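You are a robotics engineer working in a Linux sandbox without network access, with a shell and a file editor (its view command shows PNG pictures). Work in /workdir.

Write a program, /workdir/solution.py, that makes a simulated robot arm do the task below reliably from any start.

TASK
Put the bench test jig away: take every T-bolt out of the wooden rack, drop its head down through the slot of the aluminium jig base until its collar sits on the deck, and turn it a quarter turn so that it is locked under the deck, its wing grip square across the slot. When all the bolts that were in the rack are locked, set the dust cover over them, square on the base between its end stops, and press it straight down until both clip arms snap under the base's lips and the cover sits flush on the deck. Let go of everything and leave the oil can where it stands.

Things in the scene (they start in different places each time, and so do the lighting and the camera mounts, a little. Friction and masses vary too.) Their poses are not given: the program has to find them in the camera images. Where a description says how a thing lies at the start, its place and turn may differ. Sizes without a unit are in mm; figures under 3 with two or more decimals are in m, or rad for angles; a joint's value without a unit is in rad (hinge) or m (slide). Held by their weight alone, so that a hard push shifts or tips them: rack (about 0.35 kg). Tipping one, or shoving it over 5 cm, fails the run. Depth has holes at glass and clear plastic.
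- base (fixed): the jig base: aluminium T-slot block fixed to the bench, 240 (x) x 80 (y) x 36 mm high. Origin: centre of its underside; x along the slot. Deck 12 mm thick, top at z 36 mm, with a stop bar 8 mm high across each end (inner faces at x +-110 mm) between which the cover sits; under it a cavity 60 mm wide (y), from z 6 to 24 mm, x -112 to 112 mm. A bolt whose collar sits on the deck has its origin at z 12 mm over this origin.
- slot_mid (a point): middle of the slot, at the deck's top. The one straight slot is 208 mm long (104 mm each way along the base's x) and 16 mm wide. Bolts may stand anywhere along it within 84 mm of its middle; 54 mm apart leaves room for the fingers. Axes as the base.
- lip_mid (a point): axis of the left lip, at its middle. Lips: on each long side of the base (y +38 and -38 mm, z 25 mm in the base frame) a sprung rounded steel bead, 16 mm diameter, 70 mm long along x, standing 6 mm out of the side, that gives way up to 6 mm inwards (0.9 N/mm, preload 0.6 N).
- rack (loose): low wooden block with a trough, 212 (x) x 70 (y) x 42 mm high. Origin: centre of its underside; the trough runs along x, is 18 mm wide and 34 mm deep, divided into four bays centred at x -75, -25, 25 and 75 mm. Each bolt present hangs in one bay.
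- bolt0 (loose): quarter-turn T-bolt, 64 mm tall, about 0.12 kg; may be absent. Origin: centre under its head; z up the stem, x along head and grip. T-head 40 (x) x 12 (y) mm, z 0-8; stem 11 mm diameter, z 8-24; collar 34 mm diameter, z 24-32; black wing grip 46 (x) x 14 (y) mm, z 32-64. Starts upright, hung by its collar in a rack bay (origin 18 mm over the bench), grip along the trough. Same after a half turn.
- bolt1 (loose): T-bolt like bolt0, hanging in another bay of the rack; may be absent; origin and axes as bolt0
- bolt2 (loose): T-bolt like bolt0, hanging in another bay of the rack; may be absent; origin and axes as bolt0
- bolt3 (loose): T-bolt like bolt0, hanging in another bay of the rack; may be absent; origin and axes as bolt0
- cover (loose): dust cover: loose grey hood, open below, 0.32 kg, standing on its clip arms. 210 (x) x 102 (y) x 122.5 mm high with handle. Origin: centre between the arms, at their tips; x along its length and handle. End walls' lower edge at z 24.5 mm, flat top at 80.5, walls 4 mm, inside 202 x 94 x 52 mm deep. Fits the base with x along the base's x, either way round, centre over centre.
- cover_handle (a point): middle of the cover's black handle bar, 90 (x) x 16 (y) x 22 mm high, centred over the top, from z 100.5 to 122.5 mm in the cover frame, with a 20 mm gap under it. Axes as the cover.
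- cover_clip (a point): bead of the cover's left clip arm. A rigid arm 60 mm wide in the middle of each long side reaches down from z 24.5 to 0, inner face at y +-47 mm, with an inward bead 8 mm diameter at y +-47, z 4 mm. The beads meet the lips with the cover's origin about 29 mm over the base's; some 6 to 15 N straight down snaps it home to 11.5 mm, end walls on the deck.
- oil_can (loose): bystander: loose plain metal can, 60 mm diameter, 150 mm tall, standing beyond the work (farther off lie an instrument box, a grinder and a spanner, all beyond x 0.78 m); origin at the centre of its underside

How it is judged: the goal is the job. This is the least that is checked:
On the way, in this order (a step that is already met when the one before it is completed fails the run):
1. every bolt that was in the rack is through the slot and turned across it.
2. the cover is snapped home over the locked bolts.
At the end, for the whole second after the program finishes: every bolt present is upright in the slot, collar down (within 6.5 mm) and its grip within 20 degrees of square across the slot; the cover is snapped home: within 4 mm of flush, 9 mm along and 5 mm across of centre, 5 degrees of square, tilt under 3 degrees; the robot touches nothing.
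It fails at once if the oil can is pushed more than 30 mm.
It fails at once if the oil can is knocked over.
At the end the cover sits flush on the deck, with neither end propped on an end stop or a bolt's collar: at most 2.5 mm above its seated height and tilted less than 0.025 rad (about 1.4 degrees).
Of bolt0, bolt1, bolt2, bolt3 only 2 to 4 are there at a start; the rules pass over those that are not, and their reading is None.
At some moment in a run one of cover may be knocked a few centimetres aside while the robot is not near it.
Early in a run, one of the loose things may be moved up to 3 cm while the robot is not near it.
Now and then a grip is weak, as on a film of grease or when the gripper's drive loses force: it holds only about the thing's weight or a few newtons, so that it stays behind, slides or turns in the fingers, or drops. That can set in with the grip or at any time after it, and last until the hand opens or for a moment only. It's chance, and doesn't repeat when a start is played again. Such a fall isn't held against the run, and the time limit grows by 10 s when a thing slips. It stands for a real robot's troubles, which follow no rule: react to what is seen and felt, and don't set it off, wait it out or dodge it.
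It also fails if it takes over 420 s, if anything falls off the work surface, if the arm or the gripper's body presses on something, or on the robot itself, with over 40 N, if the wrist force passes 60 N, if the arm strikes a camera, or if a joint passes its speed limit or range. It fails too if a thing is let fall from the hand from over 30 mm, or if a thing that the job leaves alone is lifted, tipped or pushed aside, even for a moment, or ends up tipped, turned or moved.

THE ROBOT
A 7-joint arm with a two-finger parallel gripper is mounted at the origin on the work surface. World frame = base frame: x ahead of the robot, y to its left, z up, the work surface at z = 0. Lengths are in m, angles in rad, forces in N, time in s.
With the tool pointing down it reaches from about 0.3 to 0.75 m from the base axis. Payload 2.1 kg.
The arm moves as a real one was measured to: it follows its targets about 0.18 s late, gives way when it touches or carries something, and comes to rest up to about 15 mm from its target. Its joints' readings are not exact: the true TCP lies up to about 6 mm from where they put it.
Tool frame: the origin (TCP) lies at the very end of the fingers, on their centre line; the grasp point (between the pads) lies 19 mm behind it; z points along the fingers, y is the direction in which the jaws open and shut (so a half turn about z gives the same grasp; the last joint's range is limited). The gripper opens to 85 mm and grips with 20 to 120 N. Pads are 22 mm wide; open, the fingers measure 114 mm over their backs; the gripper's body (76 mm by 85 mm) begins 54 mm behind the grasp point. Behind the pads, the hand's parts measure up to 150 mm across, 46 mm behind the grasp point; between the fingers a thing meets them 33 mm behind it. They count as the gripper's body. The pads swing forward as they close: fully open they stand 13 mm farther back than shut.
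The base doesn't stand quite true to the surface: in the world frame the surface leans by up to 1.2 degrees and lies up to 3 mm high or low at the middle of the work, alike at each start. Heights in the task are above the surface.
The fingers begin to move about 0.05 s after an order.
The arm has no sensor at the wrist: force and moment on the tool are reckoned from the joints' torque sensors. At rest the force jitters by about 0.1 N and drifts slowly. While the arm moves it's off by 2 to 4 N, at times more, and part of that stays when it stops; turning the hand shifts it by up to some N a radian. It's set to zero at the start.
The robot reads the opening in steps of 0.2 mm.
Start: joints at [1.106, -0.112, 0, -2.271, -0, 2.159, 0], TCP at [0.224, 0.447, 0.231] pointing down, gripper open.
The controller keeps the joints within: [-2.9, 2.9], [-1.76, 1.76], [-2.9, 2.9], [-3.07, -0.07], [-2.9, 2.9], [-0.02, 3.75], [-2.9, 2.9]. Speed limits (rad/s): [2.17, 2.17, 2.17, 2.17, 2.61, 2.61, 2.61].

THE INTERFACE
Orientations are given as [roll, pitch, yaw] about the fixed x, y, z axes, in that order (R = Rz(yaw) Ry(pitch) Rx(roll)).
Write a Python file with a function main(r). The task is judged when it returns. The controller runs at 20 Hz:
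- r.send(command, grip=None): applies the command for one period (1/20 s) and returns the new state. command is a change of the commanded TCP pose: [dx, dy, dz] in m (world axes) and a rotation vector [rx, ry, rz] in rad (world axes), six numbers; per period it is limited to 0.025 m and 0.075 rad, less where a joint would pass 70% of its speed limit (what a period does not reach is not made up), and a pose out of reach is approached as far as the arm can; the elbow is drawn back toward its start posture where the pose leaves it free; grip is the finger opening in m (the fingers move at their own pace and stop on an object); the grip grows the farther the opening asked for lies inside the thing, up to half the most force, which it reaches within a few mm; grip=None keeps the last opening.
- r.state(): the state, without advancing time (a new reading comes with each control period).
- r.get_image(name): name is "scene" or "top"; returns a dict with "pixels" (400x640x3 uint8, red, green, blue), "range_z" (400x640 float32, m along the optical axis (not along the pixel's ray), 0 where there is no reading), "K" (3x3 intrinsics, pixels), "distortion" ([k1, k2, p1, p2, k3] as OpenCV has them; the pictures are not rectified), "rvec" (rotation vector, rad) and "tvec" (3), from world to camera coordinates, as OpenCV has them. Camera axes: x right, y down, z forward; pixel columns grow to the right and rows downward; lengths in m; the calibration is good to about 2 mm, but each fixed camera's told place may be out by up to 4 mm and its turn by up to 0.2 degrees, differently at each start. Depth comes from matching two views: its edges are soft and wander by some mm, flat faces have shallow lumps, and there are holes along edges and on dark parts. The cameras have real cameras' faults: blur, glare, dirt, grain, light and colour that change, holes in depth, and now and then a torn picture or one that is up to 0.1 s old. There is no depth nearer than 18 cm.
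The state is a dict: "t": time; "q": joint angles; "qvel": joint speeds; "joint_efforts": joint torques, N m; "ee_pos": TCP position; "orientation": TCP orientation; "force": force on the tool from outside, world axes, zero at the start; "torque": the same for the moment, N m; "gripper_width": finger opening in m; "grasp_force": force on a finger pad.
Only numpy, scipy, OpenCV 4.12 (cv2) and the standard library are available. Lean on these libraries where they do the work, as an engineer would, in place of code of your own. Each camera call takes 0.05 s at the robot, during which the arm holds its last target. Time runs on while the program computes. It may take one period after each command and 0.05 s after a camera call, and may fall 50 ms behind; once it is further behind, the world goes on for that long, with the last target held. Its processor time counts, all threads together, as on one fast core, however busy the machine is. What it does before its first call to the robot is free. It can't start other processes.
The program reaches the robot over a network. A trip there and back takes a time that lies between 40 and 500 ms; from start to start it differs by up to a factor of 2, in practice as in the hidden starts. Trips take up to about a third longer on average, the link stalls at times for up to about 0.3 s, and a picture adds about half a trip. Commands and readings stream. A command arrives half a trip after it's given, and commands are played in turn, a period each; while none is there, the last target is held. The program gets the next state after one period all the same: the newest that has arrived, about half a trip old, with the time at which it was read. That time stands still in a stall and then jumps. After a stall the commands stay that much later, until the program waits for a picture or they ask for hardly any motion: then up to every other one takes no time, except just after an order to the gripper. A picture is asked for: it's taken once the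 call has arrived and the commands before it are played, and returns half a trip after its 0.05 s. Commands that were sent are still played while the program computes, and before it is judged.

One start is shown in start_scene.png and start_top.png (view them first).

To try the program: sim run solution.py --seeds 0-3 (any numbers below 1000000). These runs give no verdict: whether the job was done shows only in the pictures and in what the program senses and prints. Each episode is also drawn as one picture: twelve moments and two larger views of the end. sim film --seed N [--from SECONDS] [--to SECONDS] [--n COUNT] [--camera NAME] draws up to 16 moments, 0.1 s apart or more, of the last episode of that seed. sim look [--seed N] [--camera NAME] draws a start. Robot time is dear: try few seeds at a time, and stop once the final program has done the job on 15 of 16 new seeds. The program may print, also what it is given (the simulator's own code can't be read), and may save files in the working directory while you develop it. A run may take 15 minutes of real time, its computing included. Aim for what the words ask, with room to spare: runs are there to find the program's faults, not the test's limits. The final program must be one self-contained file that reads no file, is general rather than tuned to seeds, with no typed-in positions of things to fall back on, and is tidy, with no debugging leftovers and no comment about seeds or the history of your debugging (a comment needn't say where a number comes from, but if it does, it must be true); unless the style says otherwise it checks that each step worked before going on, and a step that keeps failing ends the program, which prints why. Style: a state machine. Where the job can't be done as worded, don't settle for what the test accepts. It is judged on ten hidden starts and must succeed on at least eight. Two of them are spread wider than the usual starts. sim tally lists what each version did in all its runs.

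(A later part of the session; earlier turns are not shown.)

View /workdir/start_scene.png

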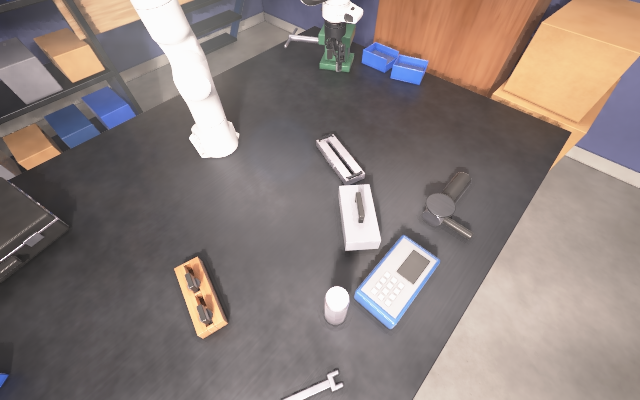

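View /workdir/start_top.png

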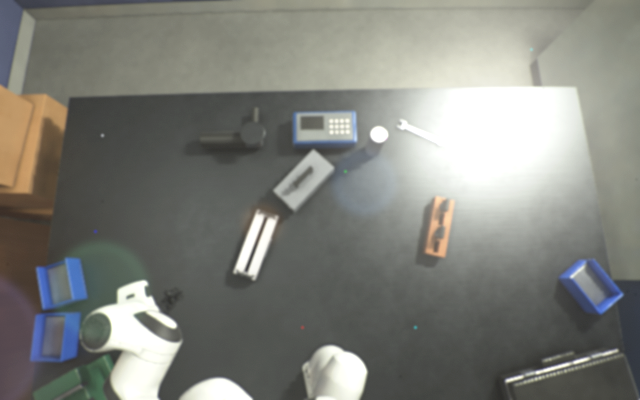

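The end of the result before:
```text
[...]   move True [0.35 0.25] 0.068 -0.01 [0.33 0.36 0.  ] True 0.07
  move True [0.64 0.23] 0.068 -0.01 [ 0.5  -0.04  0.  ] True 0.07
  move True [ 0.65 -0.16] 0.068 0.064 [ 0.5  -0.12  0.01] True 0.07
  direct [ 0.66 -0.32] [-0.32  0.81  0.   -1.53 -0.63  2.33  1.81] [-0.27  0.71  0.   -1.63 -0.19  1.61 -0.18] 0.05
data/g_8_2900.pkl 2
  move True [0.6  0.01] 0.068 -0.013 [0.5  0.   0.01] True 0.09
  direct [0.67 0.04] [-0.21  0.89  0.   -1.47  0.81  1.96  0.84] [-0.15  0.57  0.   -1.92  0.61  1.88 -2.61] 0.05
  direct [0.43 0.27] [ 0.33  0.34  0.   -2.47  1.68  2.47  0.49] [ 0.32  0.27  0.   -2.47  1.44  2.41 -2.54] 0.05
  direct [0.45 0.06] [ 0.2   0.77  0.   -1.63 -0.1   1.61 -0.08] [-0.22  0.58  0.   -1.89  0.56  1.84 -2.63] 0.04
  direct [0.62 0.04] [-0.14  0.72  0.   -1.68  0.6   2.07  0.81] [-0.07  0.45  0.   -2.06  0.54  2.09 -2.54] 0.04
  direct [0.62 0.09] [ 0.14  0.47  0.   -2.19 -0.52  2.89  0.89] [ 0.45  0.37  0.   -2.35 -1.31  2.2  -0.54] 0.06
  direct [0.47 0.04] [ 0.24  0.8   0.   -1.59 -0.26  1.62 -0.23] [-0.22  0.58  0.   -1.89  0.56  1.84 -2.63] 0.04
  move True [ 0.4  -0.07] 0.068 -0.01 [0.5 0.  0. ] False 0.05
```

```bash
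cd /workdir; sim run dev/recdrop.py --seeds 8-10 | grep -v ' choose$'
```

```text
seed 8: ran (403.22 s, 36.74 s of it while the program computed)
  peaks (forces smoothed over 0.04 s; joint_speed as a share of its limit): {'wrist_N': 20.81, 'joint_speed': 0.47}
  printed:
       0.0 s  start
          # (440,255,18 t0 r0) (390,257,18 t0 r0) (340,260,18 t0 r0) off [0. 0.] 
    3 bolts
       7.4 s  take_bolt
      17.4 s  insert_bolt
          DROP 0.8 [0.584 0.022 0.161]
      19.2 s  insert_bolt failed: test drop
      19.2 s  back_off
      22.3 s  survey
          # (391,257,18 t0 r0) (341,260,18 t0 r0) (551,128,24 t105 r-6) off [0. 0.] 
      24.8 s  stand_bolt_up
      24.8 s  move_bolt_clear
      53.8 s  survey
          # (391,257,18 t0 r0) (341,260,18 t0 r0) (494,133,23 t103 r0) off [0. 0.] 
      58.4 s  stand_bolt_up
      58.4 s  move_bolt_clear
      84.4 s  survey
          # (391,257,18 t0 r0) (341,259,18 t0 r0) (492,163,26 t108 r-6) off [0. 0.] 
      86.9 s  stand_bolt_up
     119.4 s  survey
          # (391,257,18 t0 r0) (341,260,18 t0 r0) (511,137,1 t0 r0) off [0. 0.] 
     124.2 s  take_bolt
     137.7 s  insert_bolt
     144.2 s  lock_bolt
     149.2 s  survey
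          # (390,257,18 t0 r0) (340,260,18 t0 r0) slot(5,2,12|89) off [-0.   0.2] 
     152.3 s  take_bolt
     169.0 s  insert_bolt
          DROP 0.59 [0.493 0.08  0.161]
     170.8 s  insert_bolt failed: test drop
     170.8 s  back_off
     173.9 s  survey
          # (341,260,18 t0 r0) slot(5,2,12|90) (530,98,25 t105 r1) off [-1.7 -0.1] 
     176.2 s  stand_bolt_up
     176.2 s  move_bolt_clear
     202.8 s  survey
          # (340,260,18 t0 r0) slot(5,1,12|90) (492,125,25 t106 r-3) off [-1.7 -0.1] 
     205.5 s  stand_bolt_up
     205.5 s  move_bolt_clear
     231.1 s  survey
          # (341,259,18 t0 r0) slot(5,2,12|90) (492,127,24 t105 r1) off [-1.7 -0.1] 
     233.8 s  stand_bolt_up
     233.8 s  move_bolt_clear
     252.9 s  move_bolt_clear failed: the thing slipped out of the hand
     252.9 s  back_off
     256.0 s  survey
          # (340,260,18 t0 r0) slot(5,1,12|90) (525,115,25 t105 r-1) off [-1.7 -0.1] 
     258.1 s  stand_bolt_up
     258.1 s  move_bolt_clear
     285.3 s  survey
          # (341,259,18 t0 r0) slot(5,2,12|89) (493,122,24 t103 r2) off [-1.7 -0.1] 
     288.0 s  stand_bolt_up
     288.0 s  move_bolt_clear
     313.0 s  survey
          # (340,260,18 t0 r0) slot(5,2,12|89) (492,126,25 t106 r4) off [-1.7 -0.1] 
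     315.7 s  stand_bolt_up
     315.7 s  move_bolt_clear
     341.8 s  survey
          # (340,260,18 t0 r0) slot(5,1,12|89) (491,125,25 t106 r-4) off [-1.7 -0.1] 
     344.5 s  stand_bolt_up
     344.5 s  move_bolt_clear
     361.1 s  move_bolt_clear failed: the grip is weak
     361.1 s  back_off
     365.2 s  survey
          # (340,260,18 t0 r0) slot(5,2,12|90) (498,126,24 t105 r1) off [-1.7 -0.1] 
     367.9 s  stand_bolt_up
     367.9 s  move_bolt_clear
     394.0 s  survey
          # (340,260,18 t0 r0) slot(5,1,12|91) (492,126,25 t106 r5) off [-1.7 -0.1] 
    giving up: a bolt keeps ending up unlocked
    data/run_61_-2.pkl
seed 9: stopped at 261.61 s: the arm or the gripper's body pressed on something with over 40 N (gripper body on bolt2_c0) (261.61 s, 20.48 s of it while the program computed)
  peaks (forces smoothed over 0.04 s; joint_speed as a share of its limit): {'wrist_N': 33.47, 'joint_speed': 0.48}
  printed:
       0.0 s  start
          # (446,-252,18 t0 r0) (493,-235,18 t0 r0) (540,-218,18 t0 r0) off [0. 0.] 
    3 bolts
       7.2 s  take_bolt
      19.1 s  insert_bolt
          DROP 0.75 [0.47  0.104 0.161]
      21.4 s  insert_bolt failed: test drop
      21.4 s  back_off
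      24.3 s  survey
          # (446,-252,18 t0 r0) (493,-234,18 t0 r0) (378,74,25 t106 r-4) off [0. 0.] 
      25.8 s  stand_bolt_up
      25.8 s  move_bolt_clear
      51.4 s  survey
          # (446,-252,18 t0 r0) (493,-234,18 t0 r0) (500,34,24 t108 r-0) off [0. 0.] 
      56.1 s  stand_bolt_up
      56.1 s  move_bolt_clear
      83.0 s  survey
          # (446,-252,18 t0 r0) (493,-235,18 t0 r0) (463,38,24 t106 r-4) off [0. 0.] 
      85.6 s  stand_bolt_up
      85.6 s  move_bolt_clear
     111.2 s  survey
          # (446,-252,18 t0 r0) (493,-234,18 t0 r0) (461,33,23 t105 r-1) off [0. 0.] 
     115.7 s  stand_bolt_up
     115.7 s  move_bolt_clear
     143.1 s  survey
          # (446,-252,18 t0 r0) (493,-235,18 t0 r0) (457,-6,24 t107 r-3) off [0. 0.] 
     145.9 s  stand_bolt_up
     176.7 s  survey
          # (446,-252,18 t0 r0) (493,-235,18 t0 r0) (495,111,-1 t0 r0) off [0. 0.] 
     183.7 s  take_bolt
     196.4 s  insert_bolt
     216.6 s  lock_bolt
     221.7 s  survey
          # (446,-252,18 t0 r0) (493,-234,18 t0 r0) slot(3,0,12|87) off [ 0.7 -3.7] 
     223.6 s  take_bolt
     239.8 s  insert_bolt
          DROP 0.47 [ 0.446 -0.03   0.161]
     241.7 s  insert_bolt failed: test drop
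     241.7 s  back_off
     244.9 s  survey
          # (446,-252,18 t0 r0) slot(3,0,12|88) (357,11,61 t179 r-0) off [-0.8 -4. ] 
     246.5 s  stand_bolt_up
     246.5 s  move_bolt_clear
seed 10: ran (296.14 s, 20.38 s of it while the program computed)
  peaks (forces smoothed over 0.04 s; joint_speed as a share of its limit): {'wrist_N': 20.02, 'joint_speed': 0.57}
  printed:
       0.0 s  start
          # (449,-340,18 t0 r0) (594,-301,18 t0 r0) off [0. 0.] 
    2 bolts
       6.9 s  take_bolt
      20.3 s  insert_bolt
          DROP 0.39 [ 0.531 -0.03   0.203]
      23.2 s  insert_bolt failed: test drop
      23.2 s  back_off
      26.3 s  survey
          # (450,-339,18 t0 r0) (333,-186,19 t85 r85) off [0. 0.] 
      28.1 s  stand_bolt_up
      59.1 s  survey
          # (450,-340,18 t0 r0) (466,-159,2 t0 r0) off [0. 0.] 
      63.2 s  take_bolt
      76.3 s  insert_bolt
      95.2 s  lock_bolt
     100.3 s  survey
          # (450,-339,18 t0 r0) slot(-28,3,12|89) off [-1.8 -7. ] 
     101.8 s  take_bolt
     118.9 s  insert_bolt
          DROP 0.31 [ 0.462 -0.115  0.161]
     121.2 s  insert_bolt failed: test drop
     121.2 s  back_off
     124.2 s  survey
          # slot(-28,2,12|85) (456,-101,25 t106 r-3) off [-2.4 -6.8] 
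     126.3 s  stand_bolt_up
     126.3 s  move_bolt_clear
     153.9 s  survey
          # slot(-28,2,12|89) (463,-82,25 t106 r1) off [-2.4 -6.8] 
     158.3 s  stand_bolt_up
     174.7 s  stand_bolt_up failed: the grip is weak
     174.7 s  back_off
     178.5 s  survey
          # slot(-27,3,12|90) (470,-80,22 t102 r-5) off [-2.4 -6.8] 
     183.5 s  stand_bolt_up
     214.4 s  survey
          # slot(-28,3,12|89) (505,-70,-1 t0 r0) off [-2.4 -6.8] 
     221.6 s  take_bolt
     235.0 s  insert_bolt
     247.6 s  lock_bolt
     253.0 s  survey
          # slot(-27,2,12|90) slot(31,1,12|92) off [-2.3 -6.4] 
     254.8 s  take_cover
     269.3 s  align_cover
     278.4 s  seat_cover
     289.9 s  survey
          # slot(-27,2,12|90) slot(31,1,12|92) off [-2.2 -6.5] cover [ 2.   0.5 -0.6 -6.  -5.1 -1.2]
    the bolts are locked and the cover is home
    data/run_46_38.pkl
seed 8 drawn, picture: /workdir/pics/film_18_8.png
seed 9 drawn, picture: /workdir/pics/film_18_9.png
seed 10 drawn, picture: /workdir/pics/film_18_10.png
3 run
```

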